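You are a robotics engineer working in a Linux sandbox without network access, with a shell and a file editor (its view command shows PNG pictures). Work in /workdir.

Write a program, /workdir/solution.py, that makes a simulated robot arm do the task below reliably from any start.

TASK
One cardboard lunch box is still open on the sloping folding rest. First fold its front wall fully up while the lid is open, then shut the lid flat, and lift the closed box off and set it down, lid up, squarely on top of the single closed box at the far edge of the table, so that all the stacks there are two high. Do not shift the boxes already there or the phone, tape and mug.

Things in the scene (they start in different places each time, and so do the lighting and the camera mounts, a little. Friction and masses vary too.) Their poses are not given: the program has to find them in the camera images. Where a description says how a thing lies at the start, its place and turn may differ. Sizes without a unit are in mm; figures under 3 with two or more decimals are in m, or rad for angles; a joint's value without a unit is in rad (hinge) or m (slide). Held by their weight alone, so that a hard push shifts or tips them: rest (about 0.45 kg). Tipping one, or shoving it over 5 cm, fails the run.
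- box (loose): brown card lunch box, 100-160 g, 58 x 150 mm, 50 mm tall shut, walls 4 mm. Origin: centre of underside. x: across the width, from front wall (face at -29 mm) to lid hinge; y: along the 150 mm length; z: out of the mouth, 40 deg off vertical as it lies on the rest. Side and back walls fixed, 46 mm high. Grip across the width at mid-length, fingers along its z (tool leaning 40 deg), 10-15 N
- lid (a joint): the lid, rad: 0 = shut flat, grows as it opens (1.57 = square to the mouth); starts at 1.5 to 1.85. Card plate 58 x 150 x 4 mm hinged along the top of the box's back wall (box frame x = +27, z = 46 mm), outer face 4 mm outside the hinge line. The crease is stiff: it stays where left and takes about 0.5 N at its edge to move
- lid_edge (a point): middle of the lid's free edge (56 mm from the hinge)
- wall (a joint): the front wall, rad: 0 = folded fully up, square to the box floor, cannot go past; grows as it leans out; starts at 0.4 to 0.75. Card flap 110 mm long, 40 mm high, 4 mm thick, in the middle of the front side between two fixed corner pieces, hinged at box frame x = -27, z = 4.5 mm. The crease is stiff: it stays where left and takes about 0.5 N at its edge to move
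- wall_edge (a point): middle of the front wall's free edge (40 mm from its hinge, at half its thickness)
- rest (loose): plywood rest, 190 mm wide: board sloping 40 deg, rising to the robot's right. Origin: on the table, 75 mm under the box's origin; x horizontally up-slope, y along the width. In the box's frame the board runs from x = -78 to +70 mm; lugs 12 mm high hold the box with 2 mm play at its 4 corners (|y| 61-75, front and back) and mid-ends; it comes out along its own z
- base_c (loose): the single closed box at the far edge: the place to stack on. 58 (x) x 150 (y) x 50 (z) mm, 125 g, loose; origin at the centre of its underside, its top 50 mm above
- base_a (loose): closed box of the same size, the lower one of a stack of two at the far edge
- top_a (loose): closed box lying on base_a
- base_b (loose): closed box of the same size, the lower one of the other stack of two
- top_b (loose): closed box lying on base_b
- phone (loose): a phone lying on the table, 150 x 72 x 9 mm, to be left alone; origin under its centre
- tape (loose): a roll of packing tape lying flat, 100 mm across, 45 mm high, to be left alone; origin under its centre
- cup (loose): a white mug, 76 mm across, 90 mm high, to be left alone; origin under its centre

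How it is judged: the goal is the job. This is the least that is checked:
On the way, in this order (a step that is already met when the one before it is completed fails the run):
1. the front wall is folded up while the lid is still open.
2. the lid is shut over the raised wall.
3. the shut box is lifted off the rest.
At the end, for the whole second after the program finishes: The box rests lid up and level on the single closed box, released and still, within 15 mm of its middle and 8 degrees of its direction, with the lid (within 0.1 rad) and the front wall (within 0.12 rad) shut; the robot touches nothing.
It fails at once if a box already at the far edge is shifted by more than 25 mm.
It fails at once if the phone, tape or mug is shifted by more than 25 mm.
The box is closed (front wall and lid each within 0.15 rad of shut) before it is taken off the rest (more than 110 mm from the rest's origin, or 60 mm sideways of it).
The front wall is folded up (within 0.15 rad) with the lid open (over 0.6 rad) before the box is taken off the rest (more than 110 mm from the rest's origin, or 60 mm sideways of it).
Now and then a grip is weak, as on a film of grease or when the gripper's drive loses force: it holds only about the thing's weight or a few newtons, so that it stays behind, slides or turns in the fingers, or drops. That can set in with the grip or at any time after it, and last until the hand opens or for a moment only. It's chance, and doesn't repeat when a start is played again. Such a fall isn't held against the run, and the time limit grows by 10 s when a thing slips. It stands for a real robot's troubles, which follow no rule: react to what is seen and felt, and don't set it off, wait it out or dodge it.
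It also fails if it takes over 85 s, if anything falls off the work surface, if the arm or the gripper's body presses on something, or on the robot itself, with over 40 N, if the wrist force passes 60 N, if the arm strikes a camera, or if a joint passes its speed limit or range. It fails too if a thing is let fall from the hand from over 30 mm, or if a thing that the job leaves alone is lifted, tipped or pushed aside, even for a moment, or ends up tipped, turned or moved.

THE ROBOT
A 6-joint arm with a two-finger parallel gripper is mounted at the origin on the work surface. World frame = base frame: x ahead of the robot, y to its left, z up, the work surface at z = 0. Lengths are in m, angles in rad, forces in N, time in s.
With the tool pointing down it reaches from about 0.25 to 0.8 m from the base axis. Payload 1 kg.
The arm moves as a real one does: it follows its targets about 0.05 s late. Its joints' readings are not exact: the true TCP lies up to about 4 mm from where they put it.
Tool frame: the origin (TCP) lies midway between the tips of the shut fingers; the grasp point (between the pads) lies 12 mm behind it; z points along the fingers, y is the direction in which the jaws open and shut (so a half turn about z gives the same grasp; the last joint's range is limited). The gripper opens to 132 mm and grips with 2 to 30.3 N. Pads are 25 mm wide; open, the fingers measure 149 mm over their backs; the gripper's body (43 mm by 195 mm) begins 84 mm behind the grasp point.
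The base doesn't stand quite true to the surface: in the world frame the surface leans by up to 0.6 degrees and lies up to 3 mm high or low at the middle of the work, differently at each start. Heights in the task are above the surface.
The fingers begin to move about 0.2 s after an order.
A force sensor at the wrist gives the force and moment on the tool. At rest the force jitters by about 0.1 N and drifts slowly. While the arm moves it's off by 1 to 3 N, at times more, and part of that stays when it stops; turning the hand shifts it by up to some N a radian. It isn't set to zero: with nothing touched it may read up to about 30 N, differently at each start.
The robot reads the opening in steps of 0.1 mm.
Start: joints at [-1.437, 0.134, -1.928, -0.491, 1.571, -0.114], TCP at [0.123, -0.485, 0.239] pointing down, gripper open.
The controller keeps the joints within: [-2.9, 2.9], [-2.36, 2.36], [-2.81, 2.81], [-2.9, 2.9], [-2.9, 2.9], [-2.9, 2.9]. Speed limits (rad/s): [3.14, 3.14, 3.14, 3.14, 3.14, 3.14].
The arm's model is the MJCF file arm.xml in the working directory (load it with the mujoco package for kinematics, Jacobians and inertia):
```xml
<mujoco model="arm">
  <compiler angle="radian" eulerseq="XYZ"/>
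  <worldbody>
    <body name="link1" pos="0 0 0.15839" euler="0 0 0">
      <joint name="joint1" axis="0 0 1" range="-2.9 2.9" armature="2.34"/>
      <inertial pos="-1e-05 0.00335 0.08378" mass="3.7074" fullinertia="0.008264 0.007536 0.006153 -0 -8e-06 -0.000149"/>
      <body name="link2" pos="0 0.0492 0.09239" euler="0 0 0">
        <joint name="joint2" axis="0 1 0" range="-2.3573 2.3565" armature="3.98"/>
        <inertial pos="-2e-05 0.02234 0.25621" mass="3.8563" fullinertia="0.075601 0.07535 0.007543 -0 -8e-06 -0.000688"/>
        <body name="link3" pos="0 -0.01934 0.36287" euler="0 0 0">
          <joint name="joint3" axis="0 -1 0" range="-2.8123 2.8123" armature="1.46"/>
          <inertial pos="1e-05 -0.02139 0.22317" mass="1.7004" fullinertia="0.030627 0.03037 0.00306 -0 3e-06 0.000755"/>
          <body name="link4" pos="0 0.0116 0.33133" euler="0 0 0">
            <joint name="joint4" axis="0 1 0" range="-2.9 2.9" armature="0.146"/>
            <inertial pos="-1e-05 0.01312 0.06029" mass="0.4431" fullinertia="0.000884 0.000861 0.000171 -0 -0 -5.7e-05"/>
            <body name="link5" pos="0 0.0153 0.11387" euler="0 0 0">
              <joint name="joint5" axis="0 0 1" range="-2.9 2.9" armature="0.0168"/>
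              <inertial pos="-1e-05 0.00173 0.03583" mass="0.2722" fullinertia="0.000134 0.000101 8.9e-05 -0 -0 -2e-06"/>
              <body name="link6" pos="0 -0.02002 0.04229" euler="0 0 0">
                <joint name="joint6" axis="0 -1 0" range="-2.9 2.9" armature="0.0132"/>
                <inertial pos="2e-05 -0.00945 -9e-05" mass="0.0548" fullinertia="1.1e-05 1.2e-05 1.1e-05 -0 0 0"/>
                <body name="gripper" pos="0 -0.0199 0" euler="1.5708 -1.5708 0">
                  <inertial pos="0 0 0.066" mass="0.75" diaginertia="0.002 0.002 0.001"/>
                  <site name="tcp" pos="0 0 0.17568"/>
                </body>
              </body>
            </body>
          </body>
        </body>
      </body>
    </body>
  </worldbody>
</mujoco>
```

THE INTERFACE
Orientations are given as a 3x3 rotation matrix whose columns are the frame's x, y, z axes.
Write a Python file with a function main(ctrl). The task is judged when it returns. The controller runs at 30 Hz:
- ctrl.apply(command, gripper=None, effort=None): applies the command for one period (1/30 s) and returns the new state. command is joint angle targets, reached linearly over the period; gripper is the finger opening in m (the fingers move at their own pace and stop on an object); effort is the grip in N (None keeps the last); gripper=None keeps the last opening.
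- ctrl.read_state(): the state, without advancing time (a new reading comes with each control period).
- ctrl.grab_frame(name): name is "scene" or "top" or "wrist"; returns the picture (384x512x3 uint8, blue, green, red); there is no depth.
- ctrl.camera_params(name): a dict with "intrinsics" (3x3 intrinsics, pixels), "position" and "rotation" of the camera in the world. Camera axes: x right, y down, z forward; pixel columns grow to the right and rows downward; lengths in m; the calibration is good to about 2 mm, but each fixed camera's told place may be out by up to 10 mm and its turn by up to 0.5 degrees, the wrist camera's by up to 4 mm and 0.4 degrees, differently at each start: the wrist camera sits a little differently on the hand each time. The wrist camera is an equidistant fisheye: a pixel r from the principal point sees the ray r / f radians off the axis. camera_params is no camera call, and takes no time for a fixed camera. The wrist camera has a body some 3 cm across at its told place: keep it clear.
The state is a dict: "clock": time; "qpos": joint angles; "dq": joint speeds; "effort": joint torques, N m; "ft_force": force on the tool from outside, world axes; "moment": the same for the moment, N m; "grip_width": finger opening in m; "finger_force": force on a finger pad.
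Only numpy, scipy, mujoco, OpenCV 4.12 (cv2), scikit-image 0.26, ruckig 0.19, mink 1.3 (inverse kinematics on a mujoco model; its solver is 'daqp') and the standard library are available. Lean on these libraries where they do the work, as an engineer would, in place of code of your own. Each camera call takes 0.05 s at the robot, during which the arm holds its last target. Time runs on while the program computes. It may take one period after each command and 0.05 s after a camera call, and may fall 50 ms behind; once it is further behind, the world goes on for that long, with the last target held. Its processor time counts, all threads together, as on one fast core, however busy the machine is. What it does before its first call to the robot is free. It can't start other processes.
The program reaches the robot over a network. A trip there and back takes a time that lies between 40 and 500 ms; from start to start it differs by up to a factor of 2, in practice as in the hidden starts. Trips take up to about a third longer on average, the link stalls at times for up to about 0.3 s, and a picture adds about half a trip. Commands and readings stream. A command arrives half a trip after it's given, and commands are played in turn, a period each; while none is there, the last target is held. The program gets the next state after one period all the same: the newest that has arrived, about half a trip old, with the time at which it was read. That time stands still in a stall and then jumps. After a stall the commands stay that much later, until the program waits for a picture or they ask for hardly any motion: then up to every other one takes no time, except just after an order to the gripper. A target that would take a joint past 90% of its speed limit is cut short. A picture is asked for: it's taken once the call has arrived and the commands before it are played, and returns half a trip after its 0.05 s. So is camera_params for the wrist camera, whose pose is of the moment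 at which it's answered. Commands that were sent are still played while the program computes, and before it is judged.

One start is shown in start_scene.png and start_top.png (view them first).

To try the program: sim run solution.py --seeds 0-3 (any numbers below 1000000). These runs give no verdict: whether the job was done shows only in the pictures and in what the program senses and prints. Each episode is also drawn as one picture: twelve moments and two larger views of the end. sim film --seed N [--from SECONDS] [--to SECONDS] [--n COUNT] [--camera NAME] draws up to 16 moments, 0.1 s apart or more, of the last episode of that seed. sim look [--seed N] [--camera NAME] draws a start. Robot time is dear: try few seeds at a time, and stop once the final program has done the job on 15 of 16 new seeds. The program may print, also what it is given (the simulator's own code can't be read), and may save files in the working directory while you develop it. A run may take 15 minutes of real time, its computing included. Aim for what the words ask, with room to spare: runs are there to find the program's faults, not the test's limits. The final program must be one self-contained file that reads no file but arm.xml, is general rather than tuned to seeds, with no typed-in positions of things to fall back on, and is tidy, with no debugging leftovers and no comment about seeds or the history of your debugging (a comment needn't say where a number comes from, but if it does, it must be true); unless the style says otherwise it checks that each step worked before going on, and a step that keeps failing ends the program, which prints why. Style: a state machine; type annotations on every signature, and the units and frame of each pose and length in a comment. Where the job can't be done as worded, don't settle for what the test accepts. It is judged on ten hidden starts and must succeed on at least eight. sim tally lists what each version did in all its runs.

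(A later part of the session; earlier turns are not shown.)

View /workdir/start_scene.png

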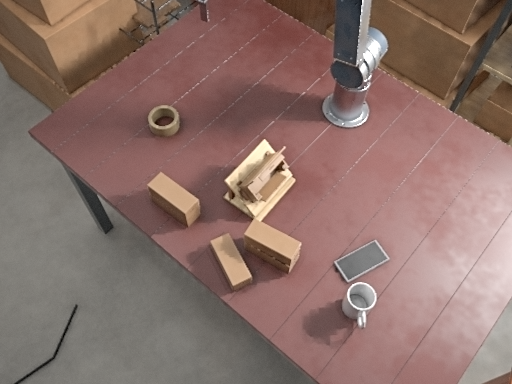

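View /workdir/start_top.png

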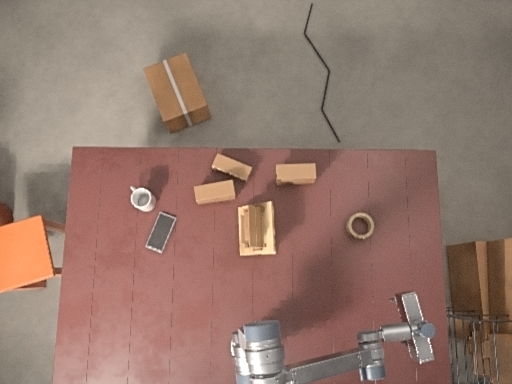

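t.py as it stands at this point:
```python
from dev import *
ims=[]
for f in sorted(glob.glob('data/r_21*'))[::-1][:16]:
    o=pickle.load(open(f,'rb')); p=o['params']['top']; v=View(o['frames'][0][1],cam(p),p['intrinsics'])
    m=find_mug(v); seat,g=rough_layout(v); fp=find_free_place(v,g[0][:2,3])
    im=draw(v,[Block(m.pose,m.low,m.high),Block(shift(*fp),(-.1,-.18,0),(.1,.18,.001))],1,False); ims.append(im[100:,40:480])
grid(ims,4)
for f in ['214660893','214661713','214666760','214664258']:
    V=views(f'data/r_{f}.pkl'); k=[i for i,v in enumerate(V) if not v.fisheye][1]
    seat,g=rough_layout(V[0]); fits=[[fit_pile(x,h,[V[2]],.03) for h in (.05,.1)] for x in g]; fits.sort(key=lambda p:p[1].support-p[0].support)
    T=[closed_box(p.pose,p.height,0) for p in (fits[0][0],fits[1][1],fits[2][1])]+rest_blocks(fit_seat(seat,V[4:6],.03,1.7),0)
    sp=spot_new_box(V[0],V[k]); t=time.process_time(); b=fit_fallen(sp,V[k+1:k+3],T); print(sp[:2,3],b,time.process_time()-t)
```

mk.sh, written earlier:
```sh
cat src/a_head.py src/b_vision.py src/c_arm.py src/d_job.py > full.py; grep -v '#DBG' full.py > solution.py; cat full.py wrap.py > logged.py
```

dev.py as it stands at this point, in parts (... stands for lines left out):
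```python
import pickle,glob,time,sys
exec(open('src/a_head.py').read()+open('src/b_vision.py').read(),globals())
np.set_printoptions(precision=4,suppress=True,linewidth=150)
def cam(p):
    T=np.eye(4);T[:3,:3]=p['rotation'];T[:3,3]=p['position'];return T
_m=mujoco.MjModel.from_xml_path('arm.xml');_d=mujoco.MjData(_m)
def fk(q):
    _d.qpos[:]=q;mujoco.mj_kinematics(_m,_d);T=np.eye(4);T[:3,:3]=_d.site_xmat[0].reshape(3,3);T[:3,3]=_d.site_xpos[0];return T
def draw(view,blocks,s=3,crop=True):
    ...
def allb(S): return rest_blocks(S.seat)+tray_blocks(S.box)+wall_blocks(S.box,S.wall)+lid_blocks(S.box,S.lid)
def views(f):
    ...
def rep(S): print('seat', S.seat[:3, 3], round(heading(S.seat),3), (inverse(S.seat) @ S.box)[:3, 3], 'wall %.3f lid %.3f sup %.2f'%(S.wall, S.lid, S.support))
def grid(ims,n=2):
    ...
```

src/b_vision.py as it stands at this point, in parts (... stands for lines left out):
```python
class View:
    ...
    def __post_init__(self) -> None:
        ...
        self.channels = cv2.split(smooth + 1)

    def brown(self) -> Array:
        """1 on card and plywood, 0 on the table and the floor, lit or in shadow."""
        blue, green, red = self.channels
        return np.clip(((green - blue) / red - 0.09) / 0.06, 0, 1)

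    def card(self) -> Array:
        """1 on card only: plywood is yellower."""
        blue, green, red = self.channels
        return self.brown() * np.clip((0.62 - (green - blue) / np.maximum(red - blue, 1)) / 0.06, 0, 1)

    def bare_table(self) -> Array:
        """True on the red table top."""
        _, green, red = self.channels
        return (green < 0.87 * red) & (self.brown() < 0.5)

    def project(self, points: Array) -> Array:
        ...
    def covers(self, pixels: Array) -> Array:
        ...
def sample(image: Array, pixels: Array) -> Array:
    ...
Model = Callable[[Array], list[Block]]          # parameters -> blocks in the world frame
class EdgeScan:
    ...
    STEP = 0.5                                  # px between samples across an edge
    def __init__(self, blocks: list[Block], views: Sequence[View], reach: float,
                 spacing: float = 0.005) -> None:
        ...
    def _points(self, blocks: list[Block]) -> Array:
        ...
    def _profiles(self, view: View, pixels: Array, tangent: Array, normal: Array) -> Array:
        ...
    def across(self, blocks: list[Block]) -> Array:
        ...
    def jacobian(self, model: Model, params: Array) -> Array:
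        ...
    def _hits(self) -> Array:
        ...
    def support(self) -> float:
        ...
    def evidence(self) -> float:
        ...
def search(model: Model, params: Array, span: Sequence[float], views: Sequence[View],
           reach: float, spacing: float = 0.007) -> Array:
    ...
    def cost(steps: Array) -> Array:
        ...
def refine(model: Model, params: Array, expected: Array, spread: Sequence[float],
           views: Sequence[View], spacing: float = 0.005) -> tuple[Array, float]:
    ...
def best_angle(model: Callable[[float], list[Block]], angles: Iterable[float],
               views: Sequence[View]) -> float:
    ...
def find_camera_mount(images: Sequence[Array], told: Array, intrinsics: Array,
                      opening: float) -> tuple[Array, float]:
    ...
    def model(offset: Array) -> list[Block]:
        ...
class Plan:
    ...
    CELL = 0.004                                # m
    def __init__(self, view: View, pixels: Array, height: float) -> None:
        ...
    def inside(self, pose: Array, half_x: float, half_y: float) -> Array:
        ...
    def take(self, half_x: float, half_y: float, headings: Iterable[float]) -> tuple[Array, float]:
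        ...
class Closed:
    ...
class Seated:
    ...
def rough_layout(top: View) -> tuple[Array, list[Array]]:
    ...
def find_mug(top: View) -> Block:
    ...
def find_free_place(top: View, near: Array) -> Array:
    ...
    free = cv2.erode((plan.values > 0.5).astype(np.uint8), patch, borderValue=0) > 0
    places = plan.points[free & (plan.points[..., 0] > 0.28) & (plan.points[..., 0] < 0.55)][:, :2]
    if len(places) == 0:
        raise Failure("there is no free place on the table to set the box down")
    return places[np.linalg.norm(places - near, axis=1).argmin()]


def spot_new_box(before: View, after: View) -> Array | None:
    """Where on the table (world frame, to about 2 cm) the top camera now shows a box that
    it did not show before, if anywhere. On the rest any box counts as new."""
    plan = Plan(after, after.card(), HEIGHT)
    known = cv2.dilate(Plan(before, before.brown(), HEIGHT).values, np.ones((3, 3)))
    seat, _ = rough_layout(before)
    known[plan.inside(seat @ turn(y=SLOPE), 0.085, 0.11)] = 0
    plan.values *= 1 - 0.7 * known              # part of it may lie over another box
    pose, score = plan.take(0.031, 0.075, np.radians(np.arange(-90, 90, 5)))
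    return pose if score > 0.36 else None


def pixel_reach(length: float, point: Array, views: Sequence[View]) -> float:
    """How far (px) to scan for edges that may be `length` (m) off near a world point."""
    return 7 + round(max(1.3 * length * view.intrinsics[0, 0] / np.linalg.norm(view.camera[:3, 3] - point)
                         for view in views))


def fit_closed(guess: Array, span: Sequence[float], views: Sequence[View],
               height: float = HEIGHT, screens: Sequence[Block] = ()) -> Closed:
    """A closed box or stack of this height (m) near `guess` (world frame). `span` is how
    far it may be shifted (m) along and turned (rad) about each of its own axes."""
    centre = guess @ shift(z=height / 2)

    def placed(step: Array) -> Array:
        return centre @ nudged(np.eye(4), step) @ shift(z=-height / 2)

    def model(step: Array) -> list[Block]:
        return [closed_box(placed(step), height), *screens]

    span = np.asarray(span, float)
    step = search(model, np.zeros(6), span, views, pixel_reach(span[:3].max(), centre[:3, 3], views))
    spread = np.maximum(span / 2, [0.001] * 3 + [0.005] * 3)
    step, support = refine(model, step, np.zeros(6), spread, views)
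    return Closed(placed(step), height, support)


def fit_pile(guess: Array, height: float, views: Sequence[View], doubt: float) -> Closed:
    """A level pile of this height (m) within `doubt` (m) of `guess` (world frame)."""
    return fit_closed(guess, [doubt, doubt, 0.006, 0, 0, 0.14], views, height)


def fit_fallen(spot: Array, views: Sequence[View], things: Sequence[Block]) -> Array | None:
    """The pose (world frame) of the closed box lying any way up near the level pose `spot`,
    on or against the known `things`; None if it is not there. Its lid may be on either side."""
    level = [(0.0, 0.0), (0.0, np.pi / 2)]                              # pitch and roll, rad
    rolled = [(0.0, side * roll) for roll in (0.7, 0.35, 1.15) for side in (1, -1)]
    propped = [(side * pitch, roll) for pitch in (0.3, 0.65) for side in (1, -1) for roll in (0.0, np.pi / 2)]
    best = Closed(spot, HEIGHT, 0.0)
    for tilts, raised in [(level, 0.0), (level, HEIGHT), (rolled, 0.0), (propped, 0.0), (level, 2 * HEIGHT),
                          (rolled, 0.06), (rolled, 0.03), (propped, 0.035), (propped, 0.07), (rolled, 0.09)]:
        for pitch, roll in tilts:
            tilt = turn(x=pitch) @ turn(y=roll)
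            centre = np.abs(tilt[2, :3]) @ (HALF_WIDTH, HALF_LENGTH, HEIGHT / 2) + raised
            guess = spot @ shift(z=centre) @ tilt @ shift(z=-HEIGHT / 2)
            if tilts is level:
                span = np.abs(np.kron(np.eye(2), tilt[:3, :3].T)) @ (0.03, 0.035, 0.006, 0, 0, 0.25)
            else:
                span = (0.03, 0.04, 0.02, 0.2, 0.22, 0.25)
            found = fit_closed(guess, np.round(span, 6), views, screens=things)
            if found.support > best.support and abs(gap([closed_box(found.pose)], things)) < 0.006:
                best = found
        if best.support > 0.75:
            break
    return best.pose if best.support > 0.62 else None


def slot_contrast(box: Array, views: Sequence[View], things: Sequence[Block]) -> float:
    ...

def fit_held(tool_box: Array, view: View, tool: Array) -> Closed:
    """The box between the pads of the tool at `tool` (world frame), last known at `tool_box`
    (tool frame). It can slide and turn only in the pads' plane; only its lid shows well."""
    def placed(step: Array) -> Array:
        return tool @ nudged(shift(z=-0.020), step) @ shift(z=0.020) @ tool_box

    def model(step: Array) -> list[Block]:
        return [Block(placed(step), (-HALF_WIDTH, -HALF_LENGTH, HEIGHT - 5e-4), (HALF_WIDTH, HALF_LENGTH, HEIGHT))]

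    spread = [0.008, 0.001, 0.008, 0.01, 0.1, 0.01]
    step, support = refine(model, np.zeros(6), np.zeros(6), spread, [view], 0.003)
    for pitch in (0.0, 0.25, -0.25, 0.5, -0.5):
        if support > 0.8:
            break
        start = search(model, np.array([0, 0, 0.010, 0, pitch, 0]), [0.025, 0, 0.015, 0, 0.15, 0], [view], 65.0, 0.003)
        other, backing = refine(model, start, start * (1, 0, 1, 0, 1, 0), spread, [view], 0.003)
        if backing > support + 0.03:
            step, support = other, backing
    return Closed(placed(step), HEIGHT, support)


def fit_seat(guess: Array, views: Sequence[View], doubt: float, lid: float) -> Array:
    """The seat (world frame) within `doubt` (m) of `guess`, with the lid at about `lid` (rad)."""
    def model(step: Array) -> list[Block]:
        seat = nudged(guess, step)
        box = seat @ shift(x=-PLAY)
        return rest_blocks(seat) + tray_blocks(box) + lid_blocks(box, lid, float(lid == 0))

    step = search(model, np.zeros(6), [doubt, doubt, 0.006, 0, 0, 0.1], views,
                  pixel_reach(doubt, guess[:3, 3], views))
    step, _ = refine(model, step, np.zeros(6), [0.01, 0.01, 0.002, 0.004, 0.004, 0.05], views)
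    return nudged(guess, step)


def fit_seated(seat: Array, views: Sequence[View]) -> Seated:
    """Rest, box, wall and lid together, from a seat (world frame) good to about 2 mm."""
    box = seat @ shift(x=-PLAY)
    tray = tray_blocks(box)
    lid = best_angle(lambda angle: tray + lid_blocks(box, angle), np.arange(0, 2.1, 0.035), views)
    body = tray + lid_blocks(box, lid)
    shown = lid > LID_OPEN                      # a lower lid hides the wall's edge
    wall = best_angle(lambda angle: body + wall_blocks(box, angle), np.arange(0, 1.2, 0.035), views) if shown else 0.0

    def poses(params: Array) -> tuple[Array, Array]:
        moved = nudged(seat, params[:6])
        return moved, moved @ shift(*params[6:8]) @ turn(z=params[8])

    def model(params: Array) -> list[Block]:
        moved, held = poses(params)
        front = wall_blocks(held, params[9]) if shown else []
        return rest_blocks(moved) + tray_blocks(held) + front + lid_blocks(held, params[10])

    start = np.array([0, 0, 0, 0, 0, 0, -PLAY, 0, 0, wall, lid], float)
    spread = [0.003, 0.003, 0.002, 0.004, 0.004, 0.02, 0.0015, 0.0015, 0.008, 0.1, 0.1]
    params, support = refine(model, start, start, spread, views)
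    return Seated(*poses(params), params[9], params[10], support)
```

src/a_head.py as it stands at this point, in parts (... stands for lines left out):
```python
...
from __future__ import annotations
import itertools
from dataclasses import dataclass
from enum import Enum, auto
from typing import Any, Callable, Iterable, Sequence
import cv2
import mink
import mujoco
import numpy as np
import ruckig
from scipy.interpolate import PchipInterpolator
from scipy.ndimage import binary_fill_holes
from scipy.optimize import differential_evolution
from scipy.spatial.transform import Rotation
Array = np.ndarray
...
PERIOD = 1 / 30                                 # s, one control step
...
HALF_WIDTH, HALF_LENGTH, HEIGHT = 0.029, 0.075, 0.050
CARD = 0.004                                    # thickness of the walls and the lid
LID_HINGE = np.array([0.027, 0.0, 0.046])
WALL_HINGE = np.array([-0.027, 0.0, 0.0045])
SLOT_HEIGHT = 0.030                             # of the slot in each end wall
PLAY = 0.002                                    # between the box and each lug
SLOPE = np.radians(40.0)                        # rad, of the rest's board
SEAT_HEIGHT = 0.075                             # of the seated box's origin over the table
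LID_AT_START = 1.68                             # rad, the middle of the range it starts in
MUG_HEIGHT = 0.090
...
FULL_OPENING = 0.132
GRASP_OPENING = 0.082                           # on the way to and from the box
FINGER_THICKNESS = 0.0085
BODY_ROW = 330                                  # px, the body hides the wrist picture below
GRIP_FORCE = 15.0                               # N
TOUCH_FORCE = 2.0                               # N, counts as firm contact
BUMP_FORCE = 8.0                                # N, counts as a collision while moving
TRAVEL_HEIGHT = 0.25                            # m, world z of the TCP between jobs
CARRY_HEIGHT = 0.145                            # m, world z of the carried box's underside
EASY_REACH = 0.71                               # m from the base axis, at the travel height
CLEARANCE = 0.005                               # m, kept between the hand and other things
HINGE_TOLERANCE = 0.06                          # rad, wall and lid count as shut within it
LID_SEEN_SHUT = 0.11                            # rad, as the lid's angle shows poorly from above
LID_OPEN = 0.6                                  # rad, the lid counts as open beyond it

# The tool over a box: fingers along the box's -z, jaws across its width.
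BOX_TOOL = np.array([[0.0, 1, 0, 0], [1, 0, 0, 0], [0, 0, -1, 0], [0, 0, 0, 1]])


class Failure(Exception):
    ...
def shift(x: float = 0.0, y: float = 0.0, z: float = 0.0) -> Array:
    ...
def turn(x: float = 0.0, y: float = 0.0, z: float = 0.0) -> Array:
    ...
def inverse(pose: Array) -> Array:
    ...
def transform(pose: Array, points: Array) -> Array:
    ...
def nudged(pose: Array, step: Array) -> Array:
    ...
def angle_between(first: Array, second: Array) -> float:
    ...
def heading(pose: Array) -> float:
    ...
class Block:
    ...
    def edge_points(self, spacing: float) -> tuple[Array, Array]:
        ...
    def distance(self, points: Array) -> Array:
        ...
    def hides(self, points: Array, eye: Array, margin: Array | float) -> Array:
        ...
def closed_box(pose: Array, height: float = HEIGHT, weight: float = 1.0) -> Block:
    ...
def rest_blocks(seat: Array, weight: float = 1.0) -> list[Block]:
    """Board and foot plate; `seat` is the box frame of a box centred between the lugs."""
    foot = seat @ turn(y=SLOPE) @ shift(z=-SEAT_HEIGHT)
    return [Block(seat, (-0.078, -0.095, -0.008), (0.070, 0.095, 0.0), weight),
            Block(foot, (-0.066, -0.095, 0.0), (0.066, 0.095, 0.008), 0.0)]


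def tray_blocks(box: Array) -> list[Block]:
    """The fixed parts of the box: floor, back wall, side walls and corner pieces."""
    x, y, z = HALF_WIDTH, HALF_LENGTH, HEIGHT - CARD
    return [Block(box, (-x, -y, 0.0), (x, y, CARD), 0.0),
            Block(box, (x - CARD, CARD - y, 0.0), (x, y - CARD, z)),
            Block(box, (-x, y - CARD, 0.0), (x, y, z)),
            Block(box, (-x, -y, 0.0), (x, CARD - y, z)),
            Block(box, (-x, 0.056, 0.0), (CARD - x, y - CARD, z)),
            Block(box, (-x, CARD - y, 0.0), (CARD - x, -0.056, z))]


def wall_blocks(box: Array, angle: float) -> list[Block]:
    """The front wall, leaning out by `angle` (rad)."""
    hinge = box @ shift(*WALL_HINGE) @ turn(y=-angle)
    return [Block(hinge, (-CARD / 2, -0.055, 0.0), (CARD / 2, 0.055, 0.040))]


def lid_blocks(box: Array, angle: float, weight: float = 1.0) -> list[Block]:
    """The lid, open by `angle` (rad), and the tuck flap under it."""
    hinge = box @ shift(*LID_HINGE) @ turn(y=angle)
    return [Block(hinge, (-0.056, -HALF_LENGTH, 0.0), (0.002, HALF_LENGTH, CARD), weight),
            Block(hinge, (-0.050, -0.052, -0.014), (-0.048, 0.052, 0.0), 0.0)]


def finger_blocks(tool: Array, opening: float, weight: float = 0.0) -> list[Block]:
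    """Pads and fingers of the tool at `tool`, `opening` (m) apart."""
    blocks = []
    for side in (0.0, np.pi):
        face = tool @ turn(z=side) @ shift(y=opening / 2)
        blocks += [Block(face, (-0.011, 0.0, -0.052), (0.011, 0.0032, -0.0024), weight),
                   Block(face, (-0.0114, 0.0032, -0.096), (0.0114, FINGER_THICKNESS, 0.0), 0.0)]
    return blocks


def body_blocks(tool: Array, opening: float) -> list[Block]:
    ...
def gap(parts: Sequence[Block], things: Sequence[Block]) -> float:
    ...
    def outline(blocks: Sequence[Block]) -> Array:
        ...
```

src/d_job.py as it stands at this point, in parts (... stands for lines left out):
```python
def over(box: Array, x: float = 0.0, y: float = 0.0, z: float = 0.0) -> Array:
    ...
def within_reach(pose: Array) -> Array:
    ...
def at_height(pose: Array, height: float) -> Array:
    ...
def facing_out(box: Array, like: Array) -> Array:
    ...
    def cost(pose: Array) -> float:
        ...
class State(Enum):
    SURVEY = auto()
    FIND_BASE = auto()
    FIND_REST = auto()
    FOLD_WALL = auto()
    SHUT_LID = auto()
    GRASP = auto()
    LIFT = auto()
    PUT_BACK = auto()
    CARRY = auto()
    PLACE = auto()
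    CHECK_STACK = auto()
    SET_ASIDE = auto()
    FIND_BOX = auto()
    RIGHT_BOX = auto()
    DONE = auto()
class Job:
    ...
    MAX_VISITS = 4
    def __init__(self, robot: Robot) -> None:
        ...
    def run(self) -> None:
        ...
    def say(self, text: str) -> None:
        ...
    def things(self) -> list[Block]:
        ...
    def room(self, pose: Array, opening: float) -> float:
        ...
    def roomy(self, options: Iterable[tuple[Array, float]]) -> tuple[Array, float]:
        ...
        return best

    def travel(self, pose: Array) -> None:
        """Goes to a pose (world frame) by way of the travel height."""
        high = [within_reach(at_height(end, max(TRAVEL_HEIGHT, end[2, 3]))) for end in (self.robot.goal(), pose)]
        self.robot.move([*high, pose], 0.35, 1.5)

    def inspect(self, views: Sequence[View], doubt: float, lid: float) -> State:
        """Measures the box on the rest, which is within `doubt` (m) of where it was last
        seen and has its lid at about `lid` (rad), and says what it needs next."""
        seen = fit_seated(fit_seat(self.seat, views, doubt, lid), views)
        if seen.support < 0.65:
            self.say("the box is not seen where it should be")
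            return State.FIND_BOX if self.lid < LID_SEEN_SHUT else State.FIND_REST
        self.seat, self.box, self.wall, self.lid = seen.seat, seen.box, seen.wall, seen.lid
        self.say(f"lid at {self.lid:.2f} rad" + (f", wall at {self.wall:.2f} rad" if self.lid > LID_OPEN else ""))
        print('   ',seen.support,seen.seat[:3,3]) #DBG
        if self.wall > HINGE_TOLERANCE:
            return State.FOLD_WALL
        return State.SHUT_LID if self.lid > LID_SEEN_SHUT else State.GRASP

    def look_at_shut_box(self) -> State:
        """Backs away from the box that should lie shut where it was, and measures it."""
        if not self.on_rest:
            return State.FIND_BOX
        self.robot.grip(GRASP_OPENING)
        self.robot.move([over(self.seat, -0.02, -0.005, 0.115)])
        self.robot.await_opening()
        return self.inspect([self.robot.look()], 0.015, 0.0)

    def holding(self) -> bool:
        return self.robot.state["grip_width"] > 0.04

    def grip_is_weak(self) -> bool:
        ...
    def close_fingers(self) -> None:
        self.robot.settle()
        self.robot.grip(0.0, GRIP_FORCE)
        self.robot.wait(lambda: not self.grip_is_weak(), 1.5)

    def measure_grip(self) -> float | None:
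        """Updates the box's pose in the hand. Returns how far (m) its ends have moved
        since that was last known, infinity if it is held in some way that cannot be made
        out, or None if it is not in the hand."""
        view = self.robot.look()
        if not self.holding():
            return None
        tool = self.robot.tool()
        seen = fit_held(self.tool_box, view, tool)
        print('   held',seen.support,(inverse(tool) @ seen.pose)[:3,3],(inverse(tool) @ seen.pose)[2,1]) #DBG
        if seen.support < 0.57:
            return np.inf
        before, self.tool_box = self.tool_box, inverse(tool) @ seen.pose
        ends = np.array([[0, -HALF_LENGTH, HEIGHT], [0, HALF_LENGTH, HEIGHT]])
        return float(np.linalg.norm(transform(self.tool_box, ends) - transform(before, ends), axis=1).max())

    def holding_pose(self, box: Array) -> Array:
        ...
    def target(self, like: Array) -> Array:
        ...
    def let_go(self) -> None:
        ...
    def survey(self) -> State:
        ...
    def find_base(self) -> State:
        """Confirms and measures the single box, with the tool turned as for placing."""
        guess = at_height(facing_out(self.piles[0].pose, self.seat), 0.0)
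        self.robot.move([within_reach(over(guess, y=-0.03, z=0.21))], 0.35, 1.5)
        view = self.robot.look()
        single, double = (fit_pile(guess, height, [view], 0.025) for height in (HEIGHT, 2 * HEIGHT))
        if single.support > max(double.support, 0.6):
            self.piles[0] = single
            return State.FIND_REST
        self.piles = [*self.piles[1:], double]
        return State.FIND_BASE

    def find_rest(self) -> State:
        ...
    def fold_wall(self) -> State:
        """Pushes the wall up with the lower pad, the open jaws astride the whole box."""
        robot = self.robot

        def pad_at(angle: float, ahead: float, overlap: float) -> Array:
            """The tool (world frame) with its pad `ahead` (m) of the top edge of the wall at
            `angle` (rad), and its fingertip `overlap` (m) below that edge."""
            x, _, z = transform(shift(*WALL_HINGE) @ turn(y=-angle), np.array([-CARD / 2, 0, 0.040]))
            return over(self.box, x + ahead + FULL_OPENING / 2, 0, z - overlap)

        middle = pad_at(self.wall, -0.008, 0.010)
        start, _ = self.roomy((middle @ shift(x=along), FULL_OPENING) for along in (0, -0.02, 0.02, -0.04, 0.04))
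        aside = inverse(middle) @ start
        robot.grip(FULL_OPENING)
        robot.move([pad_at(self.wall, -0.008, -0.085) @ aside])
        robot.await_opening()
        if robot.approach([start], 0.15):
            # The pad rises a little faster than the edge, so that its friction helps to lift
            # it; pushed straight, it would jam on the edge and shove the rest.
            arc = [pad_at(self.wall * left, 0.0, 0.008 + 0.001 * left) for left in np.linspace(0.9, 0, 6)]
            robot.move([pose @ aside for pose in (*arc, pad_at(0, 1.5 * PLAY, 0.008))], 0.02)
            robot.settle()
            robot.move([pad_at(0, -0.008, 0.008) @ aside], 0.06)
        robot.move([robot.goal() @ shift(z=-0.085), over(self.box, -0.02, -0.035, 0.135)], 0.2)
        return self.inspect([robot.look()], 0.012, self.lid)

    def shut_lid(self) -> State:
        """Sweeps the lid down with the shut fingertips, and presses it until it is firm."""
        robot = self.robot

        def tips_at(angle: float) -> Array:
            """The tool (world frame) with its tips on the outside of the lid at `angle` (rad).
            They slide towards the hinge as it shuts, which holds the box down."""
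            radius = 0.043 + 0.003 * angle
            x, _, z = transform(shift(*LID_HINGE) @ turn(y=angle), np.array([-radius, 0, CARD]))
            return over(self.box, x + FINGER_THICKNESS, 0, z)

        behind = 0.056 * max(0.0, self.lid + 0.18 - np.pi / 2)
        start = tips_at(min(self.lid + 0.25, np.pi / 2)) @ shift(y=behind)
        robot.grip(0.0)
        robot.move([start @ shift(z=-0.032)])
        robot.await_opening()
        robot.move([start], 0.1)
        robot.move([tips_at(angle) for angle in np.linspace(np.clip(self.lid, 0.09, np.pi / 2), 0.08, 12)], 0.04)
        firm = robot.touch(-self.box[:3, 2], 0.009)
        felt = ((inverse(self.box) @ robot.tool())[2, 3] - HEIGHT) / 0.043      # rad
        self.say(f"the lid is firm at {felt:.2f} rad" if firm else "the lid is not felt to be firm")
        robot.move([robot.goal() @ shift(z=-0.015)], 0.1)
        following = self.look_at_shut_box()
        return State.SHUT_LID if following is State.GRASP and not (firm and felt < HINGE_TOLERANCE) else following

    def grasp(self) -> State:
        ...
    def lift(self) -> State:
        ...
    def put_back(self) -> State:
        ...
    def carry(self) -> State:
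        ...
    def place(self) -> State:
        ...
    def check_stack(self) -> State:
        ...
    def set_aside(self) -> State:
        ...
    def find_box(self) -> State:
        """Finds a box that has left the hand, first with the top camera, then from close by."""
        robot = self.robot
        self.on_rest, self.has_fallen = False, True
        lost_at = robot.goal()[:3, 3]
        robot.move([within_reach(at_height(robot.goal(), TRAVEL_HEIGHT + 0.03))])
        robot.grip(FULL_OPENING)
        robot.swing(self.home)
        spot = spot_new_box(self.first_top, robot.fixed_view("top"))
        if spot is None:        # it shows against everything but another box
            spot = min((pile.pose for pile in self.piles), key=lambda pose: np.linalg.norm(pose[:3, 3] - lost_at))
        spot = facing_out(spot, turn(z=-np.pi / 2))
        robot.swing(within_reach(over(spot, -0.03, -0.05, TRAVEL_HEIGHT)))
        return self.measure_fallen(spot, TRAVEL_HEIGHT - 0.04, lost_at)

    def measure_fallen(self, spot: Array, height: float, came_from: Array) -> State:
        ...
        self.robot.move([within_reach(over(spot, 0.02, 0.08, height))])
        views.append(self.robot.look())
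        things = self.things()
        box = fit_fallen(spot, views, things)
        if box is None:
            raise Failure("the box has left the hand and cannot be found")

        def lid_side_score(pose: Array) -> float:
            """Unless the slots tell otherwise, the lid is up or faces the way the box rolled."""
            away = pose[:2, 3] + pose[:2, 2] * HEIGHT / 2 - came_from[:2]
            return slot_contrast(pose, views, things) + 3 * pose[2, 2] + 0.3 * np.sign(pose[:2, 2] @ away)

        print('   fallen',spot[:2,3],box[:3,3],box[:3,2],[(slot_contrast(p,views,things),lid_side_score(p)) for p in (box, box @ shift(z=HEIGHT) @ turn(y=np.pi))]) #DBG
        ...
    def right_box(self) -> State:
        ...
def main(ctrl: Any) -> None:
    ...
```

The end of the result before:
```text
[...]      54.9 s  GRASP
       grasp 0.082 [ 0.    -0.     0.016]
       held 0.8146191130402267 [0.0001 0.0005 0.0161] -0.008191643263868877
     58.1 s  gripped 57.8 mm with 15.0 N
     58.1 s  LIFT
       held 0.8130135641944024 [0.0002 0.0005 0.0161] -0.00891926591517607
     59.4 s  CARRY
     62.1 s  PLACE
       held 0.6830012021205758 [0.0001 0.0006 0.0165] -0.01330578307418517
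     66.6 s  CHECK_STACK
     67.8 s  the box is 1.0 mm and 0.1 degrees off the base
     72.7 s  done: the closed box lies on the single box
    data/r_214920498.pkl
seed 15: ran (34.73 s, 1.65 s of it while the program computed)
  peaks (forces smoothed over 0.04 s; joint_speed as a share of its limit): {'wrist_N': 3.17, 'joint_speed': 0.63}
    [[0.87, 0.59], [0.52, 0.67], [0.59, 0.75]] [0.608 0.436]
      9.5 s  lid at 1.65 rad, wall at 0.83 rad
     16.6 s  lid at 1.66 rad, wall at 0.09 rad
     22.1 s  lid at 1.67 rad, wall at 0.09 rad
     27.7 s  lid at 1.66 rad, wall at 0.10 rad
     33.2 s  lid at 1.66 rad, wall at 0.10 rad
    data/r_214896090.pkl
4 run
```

```bash
cd /workdir; cat > t.py <<'E'
from dev import *
ims=[]
V=views('data/r_214896090.pkl'); seat,_=rough_layout(V[0]); seat=fit_seat(seat,V[4:6],0.028,1.7)
for i in (5,6):
    S=fit_seated(fit_seat(seat,[V[i]],.01,1.7),[V[i]]); rep(S); ims.append(draw(V[i],allb(S)))
V=views('data/r_214920498.pkl'); seat,_=rough_layout(V[0]); seat=fit_seat(seat,V[4:6],0.028,1.7)
S=fit_seated(fit_seat(seat,[V[7]],.015,0.),[V[7]]); rep(S); ims.append(draw(V[7],allb(S)))
v=V[8]; c=fit_held(inverse(shift(z=0.016)@BOX_TOOL),v,v.tool); ims.append(draw(v,[closed_box(c.pose)]))
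V=views('data/r_214906475.pkl')
ims+= [cv2.resize(v.image,(840,840)) for v in V[-3:-1]]
grid([cv2.resize(i,None,fx=.8,fy=.8) for i in ims],3)
E
python t.py
```

View /workdir/m.png

```text
seat [0.4671 0.1685 0.0716] -1.65 [-0.002   0.0001  0.    ] wall 0.837 lid 1.653 sup 0.75
seat [0.4669 0.1687 0.0714] -1.651 [-0.0025  0.0002  0.    ] wall 0.093 lid 1.662 sup 0.82
seat [ 0.4265 -0.1161  0.073 ] -1.75 [-0.0026  0.0003  0.    ] wall 0.000 lid 0.095 sup 0.75
```

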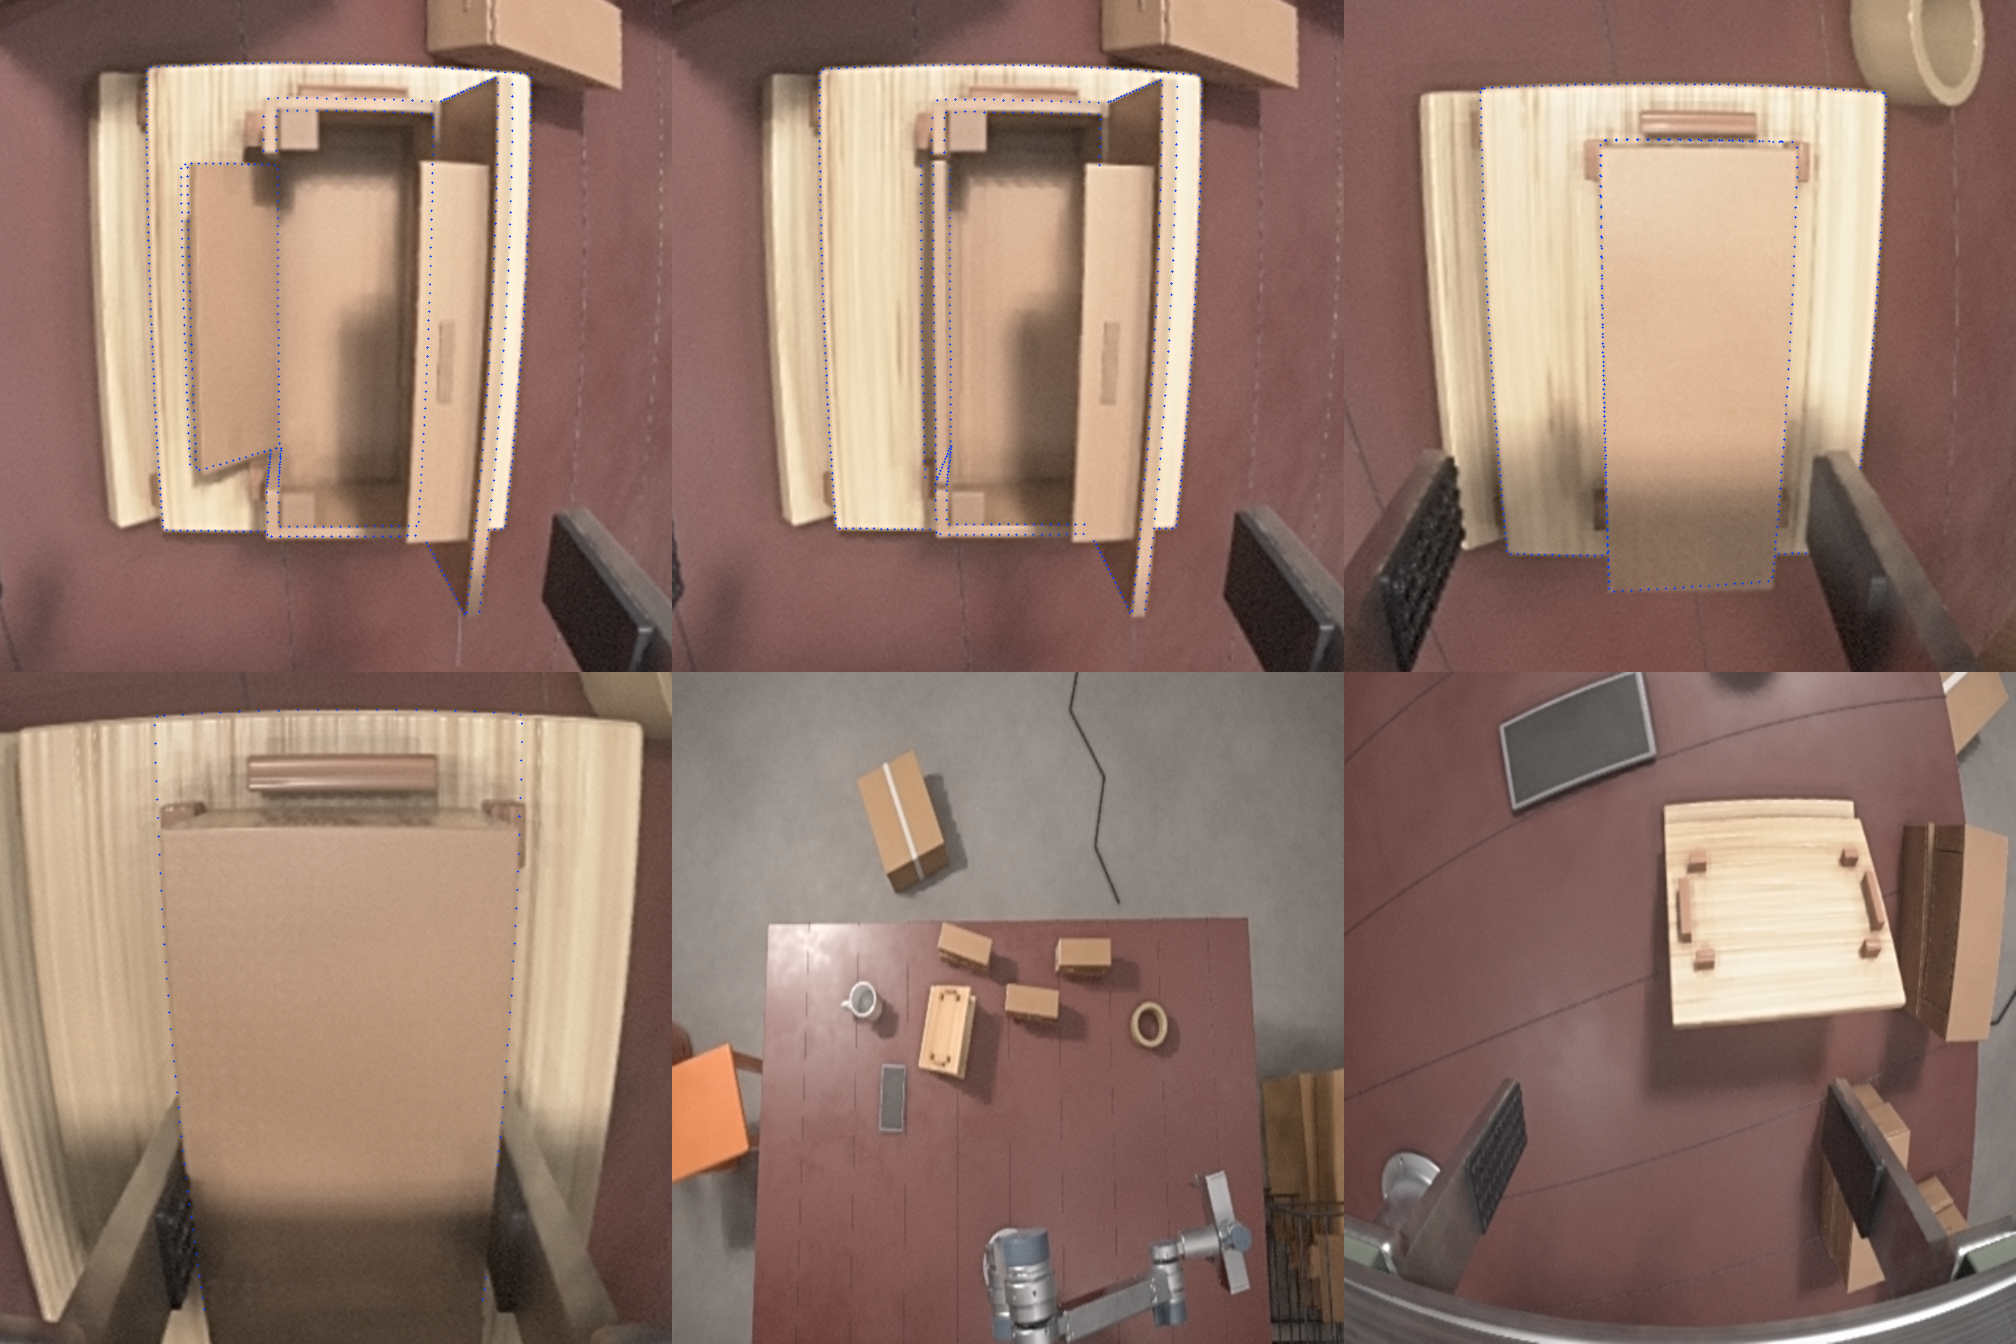

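```bash
cd /workdir; cat > t.py <<'E'
from dev import *
for f in sorted(glob.glob('data/r_21*'))[1:]:
    o=pickle.load(open(f,'rb')); a,b=o['frames'][5][3],o['frames'][6][3]
    F=np.array([l[2]['finger_force'] for l in o['log'][a:b]]); i=np.flatnonzero(F>0.01)
    print(f[7:-4],' '.join('%.2f'%x for x in F[i[0]:i[-1]+1][::-4][::-1]))
E
python t.py
```

```text
214286282 0.29 0.36 0.28 0.25 0.25 0.27 0.25 0.26 0.27 0.59 0.51 0.51 0.52 0.45 0.20
214293504 0.02 0.21 0.22 0.23 0.23 0.25 0.26 0.27 0.63 0.63 0.63 0.64 0.47 0.16
214300522 0.41 0.36 0.28 0.22 0.22 0.23 0.24 0.24 0.25 0.26 0.62 0.62 0.62 0.65 0.47 0.23
214302723 0.41 0.40 0.29 0.24 0.24 0.24 0.24 0.25 0.26 0.27 0.35 0.57 0.57 0.58 0.59 0.34 0.15
214388908 0.24 0.21 0.21 0.20 0.25 0.23 0.23 0.24 0.25 0.26 0.62 0.65 0.64 0.64 0.64 0.21
214388936 0.28 0.25 0.25 0.25 0.25 0.26 0.26 0.27 0.47 0.50 0.51 0.48 0.38 0.07
214390135 0.26 0.26 0.26 0.26 0.26 0.27 0.27 0.53 0.54 0.54 0.54 0.45 0.27
214391035 0.22 0.22 0.23 0.24 0.25 0.26 0.35 0.66 0.66 0.67 0.67 0.32 0.32
214413177 0.47 0.57 0.36 0.31 0.27 0.27 0.27 0.27 0.27 0.27 0.33 0.49 0.49 0.52 0.53 0.34 0.24
214414248 0.29 0.27 0.27 0.27 0.27 0.27 0.27 0.27 0.52 0.47 0.47 0.48 0.38 0.26
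214414730 0.25 0.22 0.21 0.22 0.22 0.23 0.25 0.26 0.29 0.66 0.66 0.66 0.66 0.59 0.25
214415459 0.50 0.48 0.41 0.40 0.38 0.30 0.27 0.27 0.27 0.27 0.29 0.46 0.46 0.45 0.45 0.41 0.19
214660893 0.24 0.22 0.23 0.24 0.25 0.26 0.57 0.66 0.66 0.67 0.67 0.34 0.32
214661713 0.46 0.40 0.37 0.38 0.38 0.28 0.26 0.26 0.26 0.27 0.27 0.31 0.46 0.46 0.43 0.43 0.24 0.24
214664258 0.29 0.24 0.21 0.22 0.23 0.24 0.24 0.26 0.27 0.66 0.65 0.64 0.64 0.59 0.22
214666760 0.36 0.51 0.31 0.28 0.26 0.27 0.27 0.27 0.27 0.27 0.28 0.49 0.49 0.48 0.49 0.35 0.24
214896090 0.31 0.32 0.32 0.28 0.27 0.27 0.26 0.26 0.26 0.28 0.28 0.58 0.47 0.47 0.47 0.40 0.25
214906475 0.18 0.35 0.30 0.24 0.23 0.24 0.27 0.26 0.26 0.26 0.28 0.52 0.52 0.52 0.52 0.40 0.32
214917564 0.34 0.24 0.23 0.23 0.24 0.26 0.27 0.68 0.65 0.64 0.65 0.56 0.20
214920498 0.51 0.35 0.28 0.25 0.24 0.25 0.26 0.63 0.64 0.63 0.67 0.45 0.33
```

```bash
cd /workdir; python - <<'E'
def sub(s,a,b):
    assert a in s,a
    return s.replace(a,b)
s=open('src/b_vision.py').read()
a=s.index("    def card(self)"); b=s.index("    def bare_table")
s=s[:a]+'''    def hue(self) -> Array:
        """About 0 on the table, 0.45 on card and 0.7 on plywood; NaN where there is no colour."""
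        blue, green, red = self.channels
        return (green - blue) / np.where(red - blue > 20, red - blue, np.nan)

'''+s[b:]
a=s.index("def spot_new_box"); b=s.index("def pixel_reach")
s=s[:a]+'''def spot_new_box(before: View, after: View) -> list[Array]:
    """Where on the table (world frame, to about 2 cm) the top camera now shows a box that
    it did not show before. Empty if there is none, as when it lies on something brown."""
    plan = Plan(after, after.brown(), HEIGHT)
    known = cv2.dilate(Plan(before, before.brown(), HEIGHT).values, np.ones((3, 3)))
    plan.values *= 1 - 0.7 * known              # part of it may lie over another thing
    pose, score = plan.take(0.031, 0.075, np.radians(np.arange(-90, 90, 5)))
    return [pose] if score > 0.36 else []


'''+s[b:]
s=sub(s,'''            if found.support > best.support and abs(gap([closed_box(found.pose)], things)) < 0.006:
                best = found
''','''            middle = transform(found.pose, np.array([0, 0, HEIGHT / 2]))
            if (found.support > best.support and min(thing.distance(middle) for thing in things) > 0.015
                    and abs(gap([closed_box(found.pose)], things)) < 0.006):
                best = found
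''')
a=s.index("    def model(step: Array) -> list[Block]:\n        return [Block(placed(step)"); b=s.index("def fit_seat(")
s=s[:a]+'''    def model(step: Array) -> list[Block]:
        return [lid_face(placed(step))]

    hue = view.hue()
    x, y = np.meshgrid(np.linspace(-0.022, 0.022, 7), np.linspace(-0.07, 0.07, 29))

    def fit(start: Array) -> tuple[Array, float]:
        """The nearest fit and its support, less for a lid that is not all of one colour."""
        step, support = refine(model, start, start, [0.008, 0.001, 0.008, 0.01, 0.1, 0.01], [view], 0.003)
        pixels = view.project(transform(placed(step), np.dstack([x, y, np.full_like(x, HEIGHT)])))
        hues = sample(hue, pixels)[view.covers(pixels)]
        hues = hues[np.isfinite(hues)]
        return step, support - (2 * np.mean(np.abs(hues - np.median(hues)) > 0.09) if len(hues) else 0.0)

    step, support = fit(np.zeros(6))
    needed = support + 0.08                     # it takes a clearly better fit to say that it moved
    for pitch in (0.0, 0.25, -0.25, 0.5, -0.5):
        if max(support, needed) > 0.82:
            break
        other, backing = fit(search(model, np.array([0, 0, 0.010, 0, pitch, 0]),
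                                    [0.025, 0, 0.015, 0, 0.15, 0], [view], 65.0, 0.003))
        if backing > max(support, needed):
            step, support = other, backing
    return Closed(placed(step), HEIGHT, support)


'''+s[b:]
a=s.index("def fit_seat(")
s=s[:a]+'''def fit_seat(guess: Array, views: Sequence[View], doubt: float, lid: float) -> Array:
    """The seat (world frame) within `doubt` (m) of `guess`, with the lid at about `lid` (rad)."""
    def model(step: Array) -> list[Block]:
        seat = nudged(guess, step)
        box = seat @ shift(x=-PLAY)
        if lid > LID_OPEN:
            return rest_blocks(seat) + tray_blocks(box) + lid_blocks(box, lid, 0.0)
        return [*rest_blocks(seat), *tray_blocks(box, 0.0), lid_face(box, lid)]

    step = search(model, np.zeros(6), [doubt, doubt, 0.006, 0, 0, 0.1], views,
                  pixel_reach(doubt, guess[:3, 3], views))
    step, _ = refine(model, step, np.zeros(6), [0.01, 0.01, 0.002, 0.004, 0.004, 0.05], views)
    return nudged(guess, step)


def fit_seated(seat: Array, views: Sequence[View]) -> Seated:
    """Rest, box, wall and lid together, from a seat (world frame) good to about 2 mm.
    Under a lid that is not open the wall cannot be seen, and is given as 0."""
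    box = seat @ shift(x=-PLAY)
    tray = tray_blocks(box)
    lid = best_angle(lambda angle: tray + lid_blocks(box, angle), np.arange(0, 2.1, 0.035), views)
    is_open = lid > LID_OPEN
    body = tray + lid_blocks(box, lid)
    wall = best_angle(lambda angle: body + wall_blocks(box, angle), np.arange(0, 1.2, 0.035), views) if is_open else 0.0

    def poses(params: Array) -> tuple[Array, Array]:
        moved = nudged(seat, params[:6])
        return moved, moved @ shift(*params[6:8]) @ turn(z=params[8])

    def model(params: Array) -> list[Block]:
        moved, held = poses(params)
        if is_open:
            return rest_blocks(moved) + tray_blocks(held) + wall_blocks(held, params[9]) + lid_blocks(held, params[10])
        return [*rest_blocks(moved), *tray_blocks(held, 0.0), lid_face(held, params[10])]

    start = np.array([0, 0, 0, 0, 0, 0, -PLAY, 0, 0, wall, lid], float)
    spread = [0.003, 0.003, 0.002, 0.004, 0.004, 0.02, 0.0015, 0.0015, 0.008, 0.1, 0.1]
    params, support = refine(model, start, start, spread, views)
    return Seated(*poses(params), params[9], params[10], support)

'''
open('src/b_vision.py','w').write(s)

s=open('src/a_head.py').read()
a=s.index("def tray_blocks"); b=s.index("def wall_blocks")
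s=s[:a]+'''def tray_blocks(box: Array, weight: float = 1.0) -> list[Block]:
    """The fixed parts of the box: floor, back wall, side walls and corner pieces."""
    x, y, z = HALF_WIDTH, HALF_LENGTH, HEIGHT - CARD
    return [Block(box, (-x, -y, 0.0), (x, y, CARD), 0.0),
            Block(box, (x - CARD, CARD - y, 0.0), (x, y - CARD, z), weight),
            Block(box, (-x, y - CARD, 0.0), (x, y, z), weight),
            Block(box, (-x, -y, 0.0), (x, CARD - y, z), weight),
            Block(box, (-x, 0.056, 0.0), (CARD - x, y - CARD, z), weight),
            Block(box, (-x, CARD - y, 0.0), (CARD - x, -0.056, z), weight)]


'''+s[b:]
s=sub(s,'''def finger_blocks''','''def lid_face(box: Array, angle: float = 0.0) -> Block:
    """The outer face of the lid, open by `angle` (rad): all that shows well of a shut box."""
    hinge = box @ shift(*LID_HINGE) @ turn(y=angle)
    return Block(hinge, (-0.056, -HALF_LENGTH, CARD - 5e-4), (0.002, HALF_LENGTH, CARD))


def finger_blocks''')
s=sub(s,"(-0.050, -0.052, -0.014), (-0.048, 0.052, 0.0)","(-0.050, -0.052, -0.019), (-0.048, 0.052, 0.0)")
s=sub(s,'''HINGE_TOLERANCE = 0.06                          # rad, wall and lid count as shut within it
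LID_SEEN_SHUT = 0.11                            # rad, as the lid's angle shows poorly from above
''','''WALL_STOP_FORCE = 0.36                          # N on the pad sensor: more than the crease takes
SEEN_SHUT = 0.07                                # rad, wall or lid is shut if seen within it
FELT_SHUT = 0.15                                # rad, the same once its stop has been felt
''')
open('src/a_head.py','w').write(s)

s=open('src/d_job.py').read()
s=sub(s,'''doubt: float, lid: float) -> State:
        """Measures the box on the rest, which is within `doubt` (m) of where it was last
        seen and has its lid at about `lid` (rad), and says what it needs next."""''','''doubt: float, lid: float, felt_stop: bool = False) -> State:
        """Measures the box on the rest, which is within `doubt` (m) of where it was last
        seen and has its lid at about `lid` (rad), and says what it needs next.
        `felt_stop` tells that the flap just pushed was felt to reach its stop."""''')
s=sub(s,"if self.lid < LID_SEEN_SHUT else","if self.lid < FELT_SHUT else")
s=sub(s,'''        if self.wall > HINGE_TOLERANCE:
            return State.FOLD_WALL
        return State.SHUT_LID if self.lid > LID_SEEN_SHUT else State.GRASP''','''        tolerance = FELT_SHUT if felt_stop else SEEN_SHUT
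        if self.wall > tolerance:
            return State.FOLD_WALL
        return State.SHUT_LID if self.lid > tolerance else State.GRASP''')
s=sub(s,"def look_at_shut_box(self) -> State:","def look_at_shut_box(self, felt_stop: bool = False) -> State:")
s=sub(s,"0.015, 0.0)","0.015, 0.0, felt_stop)")
s=sub(s,'''        if robot.approach([start], 0.15):''','''        felt_stop = False
        if robot.approach([start], 0.15):''')
s=sub(s,'''            robot.settle()
            robot.move([pad_at(0, -0.008, 0.008)''','''            felt_stop = robot.wait(lambda: robot.state["finger_force"] > WALL_STOP_FORCE, 0.8)
            robot.settle()
            self.say("the wall is felt at its stop" if felt_stop else "the wall's stop is not felt")
            robot.move([pad_at(0, -0.008, 0.008)''')
s=sub(s,'''over(self.box, -0.02, -0.035, 0.135)], 0.2)
        return self.inspect([robot.look()], 0.012, self.lid)''','''over(self.box, 0.015, -0.035, 0.135)], 0.2)
        return self.inspect([robot.look()], 0.012, self.lid, felt_stop)''')
s=sub(s,'''        following = self.look_at_shut_box()
        return State.SHUT_LID if following is State.GRASP and not (firm and felt < HINGE_TOLERANCE) else following''','''        return self.look_at_shut_box(firm and felt < 0.1)''')
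s=sub(s,'''        return self.robot.state["grip_width"] > 0.04

''','''        return self.robot.state["grip_width"] > 0.04

''')
s=sub(s,'''        view = self.robot.look()
        if not self.holding():
            return None''','''        self.robot.wait(lambda: self.robot.state["finger_force"] > 0.1, 1.0)
        view = self.robot.look()
        if not self.holding():
            return None''')
a=s.index("        spot = spot_new_box("); b=s.index("        def lid_side_score")
s=s[:a]+'''        brown_things = [pile.pose for pile in self.piles] + [at_height(self.seat @ turn(y=SLOPE), 0.0)]
        brown_things.sort(key=lambda pose: np.linalg.norm(pose[:2, 3] - lost_at[:2]))
        for spot in spot_new_box(self.first_top, robot.fixed_view("top")) + brown_things[:2]:
            spot = facing_out(spot, turn(z=-np.pi / 2))
            robot.swing(within_reach(over(spot, -0.03, -0.05, TRAVEL_HEIGHT)))
            following = self.measure_fallen(spot, TRAVEL_HEIGHT - 0.03, lost_at)
            if following is not State.FIND_BOX:
                return following
        raise Failure("the box has left the hand and cannot be found")

    def measure_fallen(self, spot: Array, height: float, came_from: Array) -> State:
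        """Measures the box near the level pose `spot`, from where the tool is and from beyond
        the box's end with the TCP at `height` (m). `came_from` (m) is a point it fell away
        from; all in the world frame."""
        views = [self.robot.look()]
        self.robot.move([within_reach(over(spot, 0.02, 0.08, height))])
        views.append(self.robot.look())
        things = self.things()
        box = fit_fallen(spot, views, things)
        if box is None:
            return State.FIND_BOX

'''+s[b:]
open('src/d_job.py','w').write(s)
E
sh mk.sh; cat > t.py <<'E'
from dev import *
for f in sorted(glob.glob('data/r_21*'))[1:]:
    V=views(f); seat,_=rough_layout(V[0]); seat=fit_seat(seat,V[4:6],0.028,1.7)
    if abs(V[7].st['grip_width']-.132)<.002 and '2148960' in f: continue
    S=fit_seated(fit_seat(seat,[V[7]],.015,0.),[V[7]]); out=f"{f[7:-4]} lid {S.lid:.3f} {S.support:.2f} dz {(S.seat[2,3]-seat[2,3])*1e3:.1f} {(inverse(S.seat)@S.box)[:2,3]*1e3}"
    H=[v for v in V[1:] if v.fisheye and abs(v.st['grip_width']-.058)<.002][:3]
    tb=inverse(shift(z=0.018 if f<'data/r_2146' else .03 if '660893' in f else .016)@BOX_TOOL)
    for v in H:
        c=fit_held(tb,v,v.tool); tb=inverse(v.tool)@c.pose; out+=f" | {tb[0,3]*1e3:.1f} {tb[2,3]*1e3:.1f} {tb[2,1]:.3f} s{c.support:.2f}"
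    print(out)
E
python t.py
```

```text
214286282 lid 0.023 0.83 dz -0.4 [-1.9441 -0.2179] | 0.8 17.2 0.004 s0.44 | 0.4 17.0 0.006 s0.70
214293504 lid 0.038 0.85 dz -0.2 [-2.413  -0.1725] | 0.9 17.0 -0.007 s0.79 | -0.2 15.9 0.012 s0.80
214300522 lid 0.017 0.83 dz -0.5 [-1.9333 -1.2045] | -0.8 17.2 0.006 s0.70 | 6.0 10.6 -0.072 s0.73 | 6.6 10.8 -0.070 s0.65
214302723 lid 0.028 0.83 dz -1.3 [-2.1448 -0.4702] | -1.9 16.2 0.009 s0.74 | 5.4 10.3 -0.071 s0.78 | 1.1 10.5 -0.063 s0.81
214388908 lid 0.038 0.83 dz -0.1 [-2.0088  0.5707] | -0.6 16.3 0.011 s0.77 | -0.3 16.7 0.004 s0.79 | 0.2 16.8 -0.004 s0.78
214388936 lid 0.022 0.81 dz 0.5 [-2.4843  0.3452] | -0.5 16.4 0.001 s0.72 | -0.7 16.3 0.005 s0.49 | -1.3 15.7 0.018 s0.77
214390135 lid 0.046 0.79 dz -0.3 [-2.2779 -0.1716] | 0.5 16.8 -0.004 s0.72 | 0.1 17.1 -0.004 s0.76 | -0.3 17.0 0.005 s0.83
214391035 lid 0.055 0.85 dz 0.2 [-2.4895  0.5724]
214413177 lid 0.027 0.76 dz -0.6 [-2.5189 -1.123 ] | 0.8 16.5 -0.009 s0.74 | 1.1 16.9 -0.014 s0.69 | 0.4 16.8 -0.000 s0.54
214414248 lid 0.060 0.81 dz -0.4 [-2.2278  0.0692] | 0.8 16.2 0.014 s0.62 | 0.9 16.2 0.012 s0.65 | 0.6 16.2 0.007 s0.68
214414730 lid 0.028 0.83 dz -0.3 [-2.6203 -0.147 ] | -2.4 16.1 0.025 s0.74 | -1.6 16.9 0.009 s0.70 | -1.0 17.1 -0.003 s0.71
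214415459 lid 0.052 0.84 dz 0.0 [-2.6889 -0.7185]
214660893 lid 0.070 0.82 dz -0.4 [-2.4825  0.6799] | 1.2 28.2 0.003 s0.78 | 1.4 27.2 0.004 s0.82
214661713 lid 0.076 0.83 dz -0.4 [-2.7809 -0.8354] | -1.6 14.1 0.016 s0.78 | -1.6 13.9 0.015 s0.76
214664258 lid 0.042 0.82 dz -0.0 [-2.0622  0.6013] | -0.7 14.1 0.010 s0.74 | -0.4 14.5 0.005 s0.77 | -7.9 14.5 -0.337 s0.39
214666760 lid 0.048 0.75 dz -0.3 [-2.8316 -1.0476] | 0.6 14.3 -0.002 s0.69 | 1.2 14.4 -0.012 s0.69 | 2.0 16.2 -0.018 s0.74
214906475 lid 0.041 0.76 dz -0.0 [-2.5061  0.7238] | 0.2 13.8 -0.020 s0.78 | 0.5 13.9 -0.026 s0.74
214917564 lid 0.044 0.83 dz 0.1 [-2.467   0.0554] | 1.4 14.3 -0.010 s0.75 | 1.7 14.2 -0.008 s0.79 | 1.6 16.9 -0.003 s0.84
214920498 lid 0.082 0.74 dz -0.2 [-2.4551  0.2368] | 1.3 13.8 -0.016 s0.67 | 1.7 14.1 -0.019 s0.71 | 0.2 16.1 -0.009 s0.81
```

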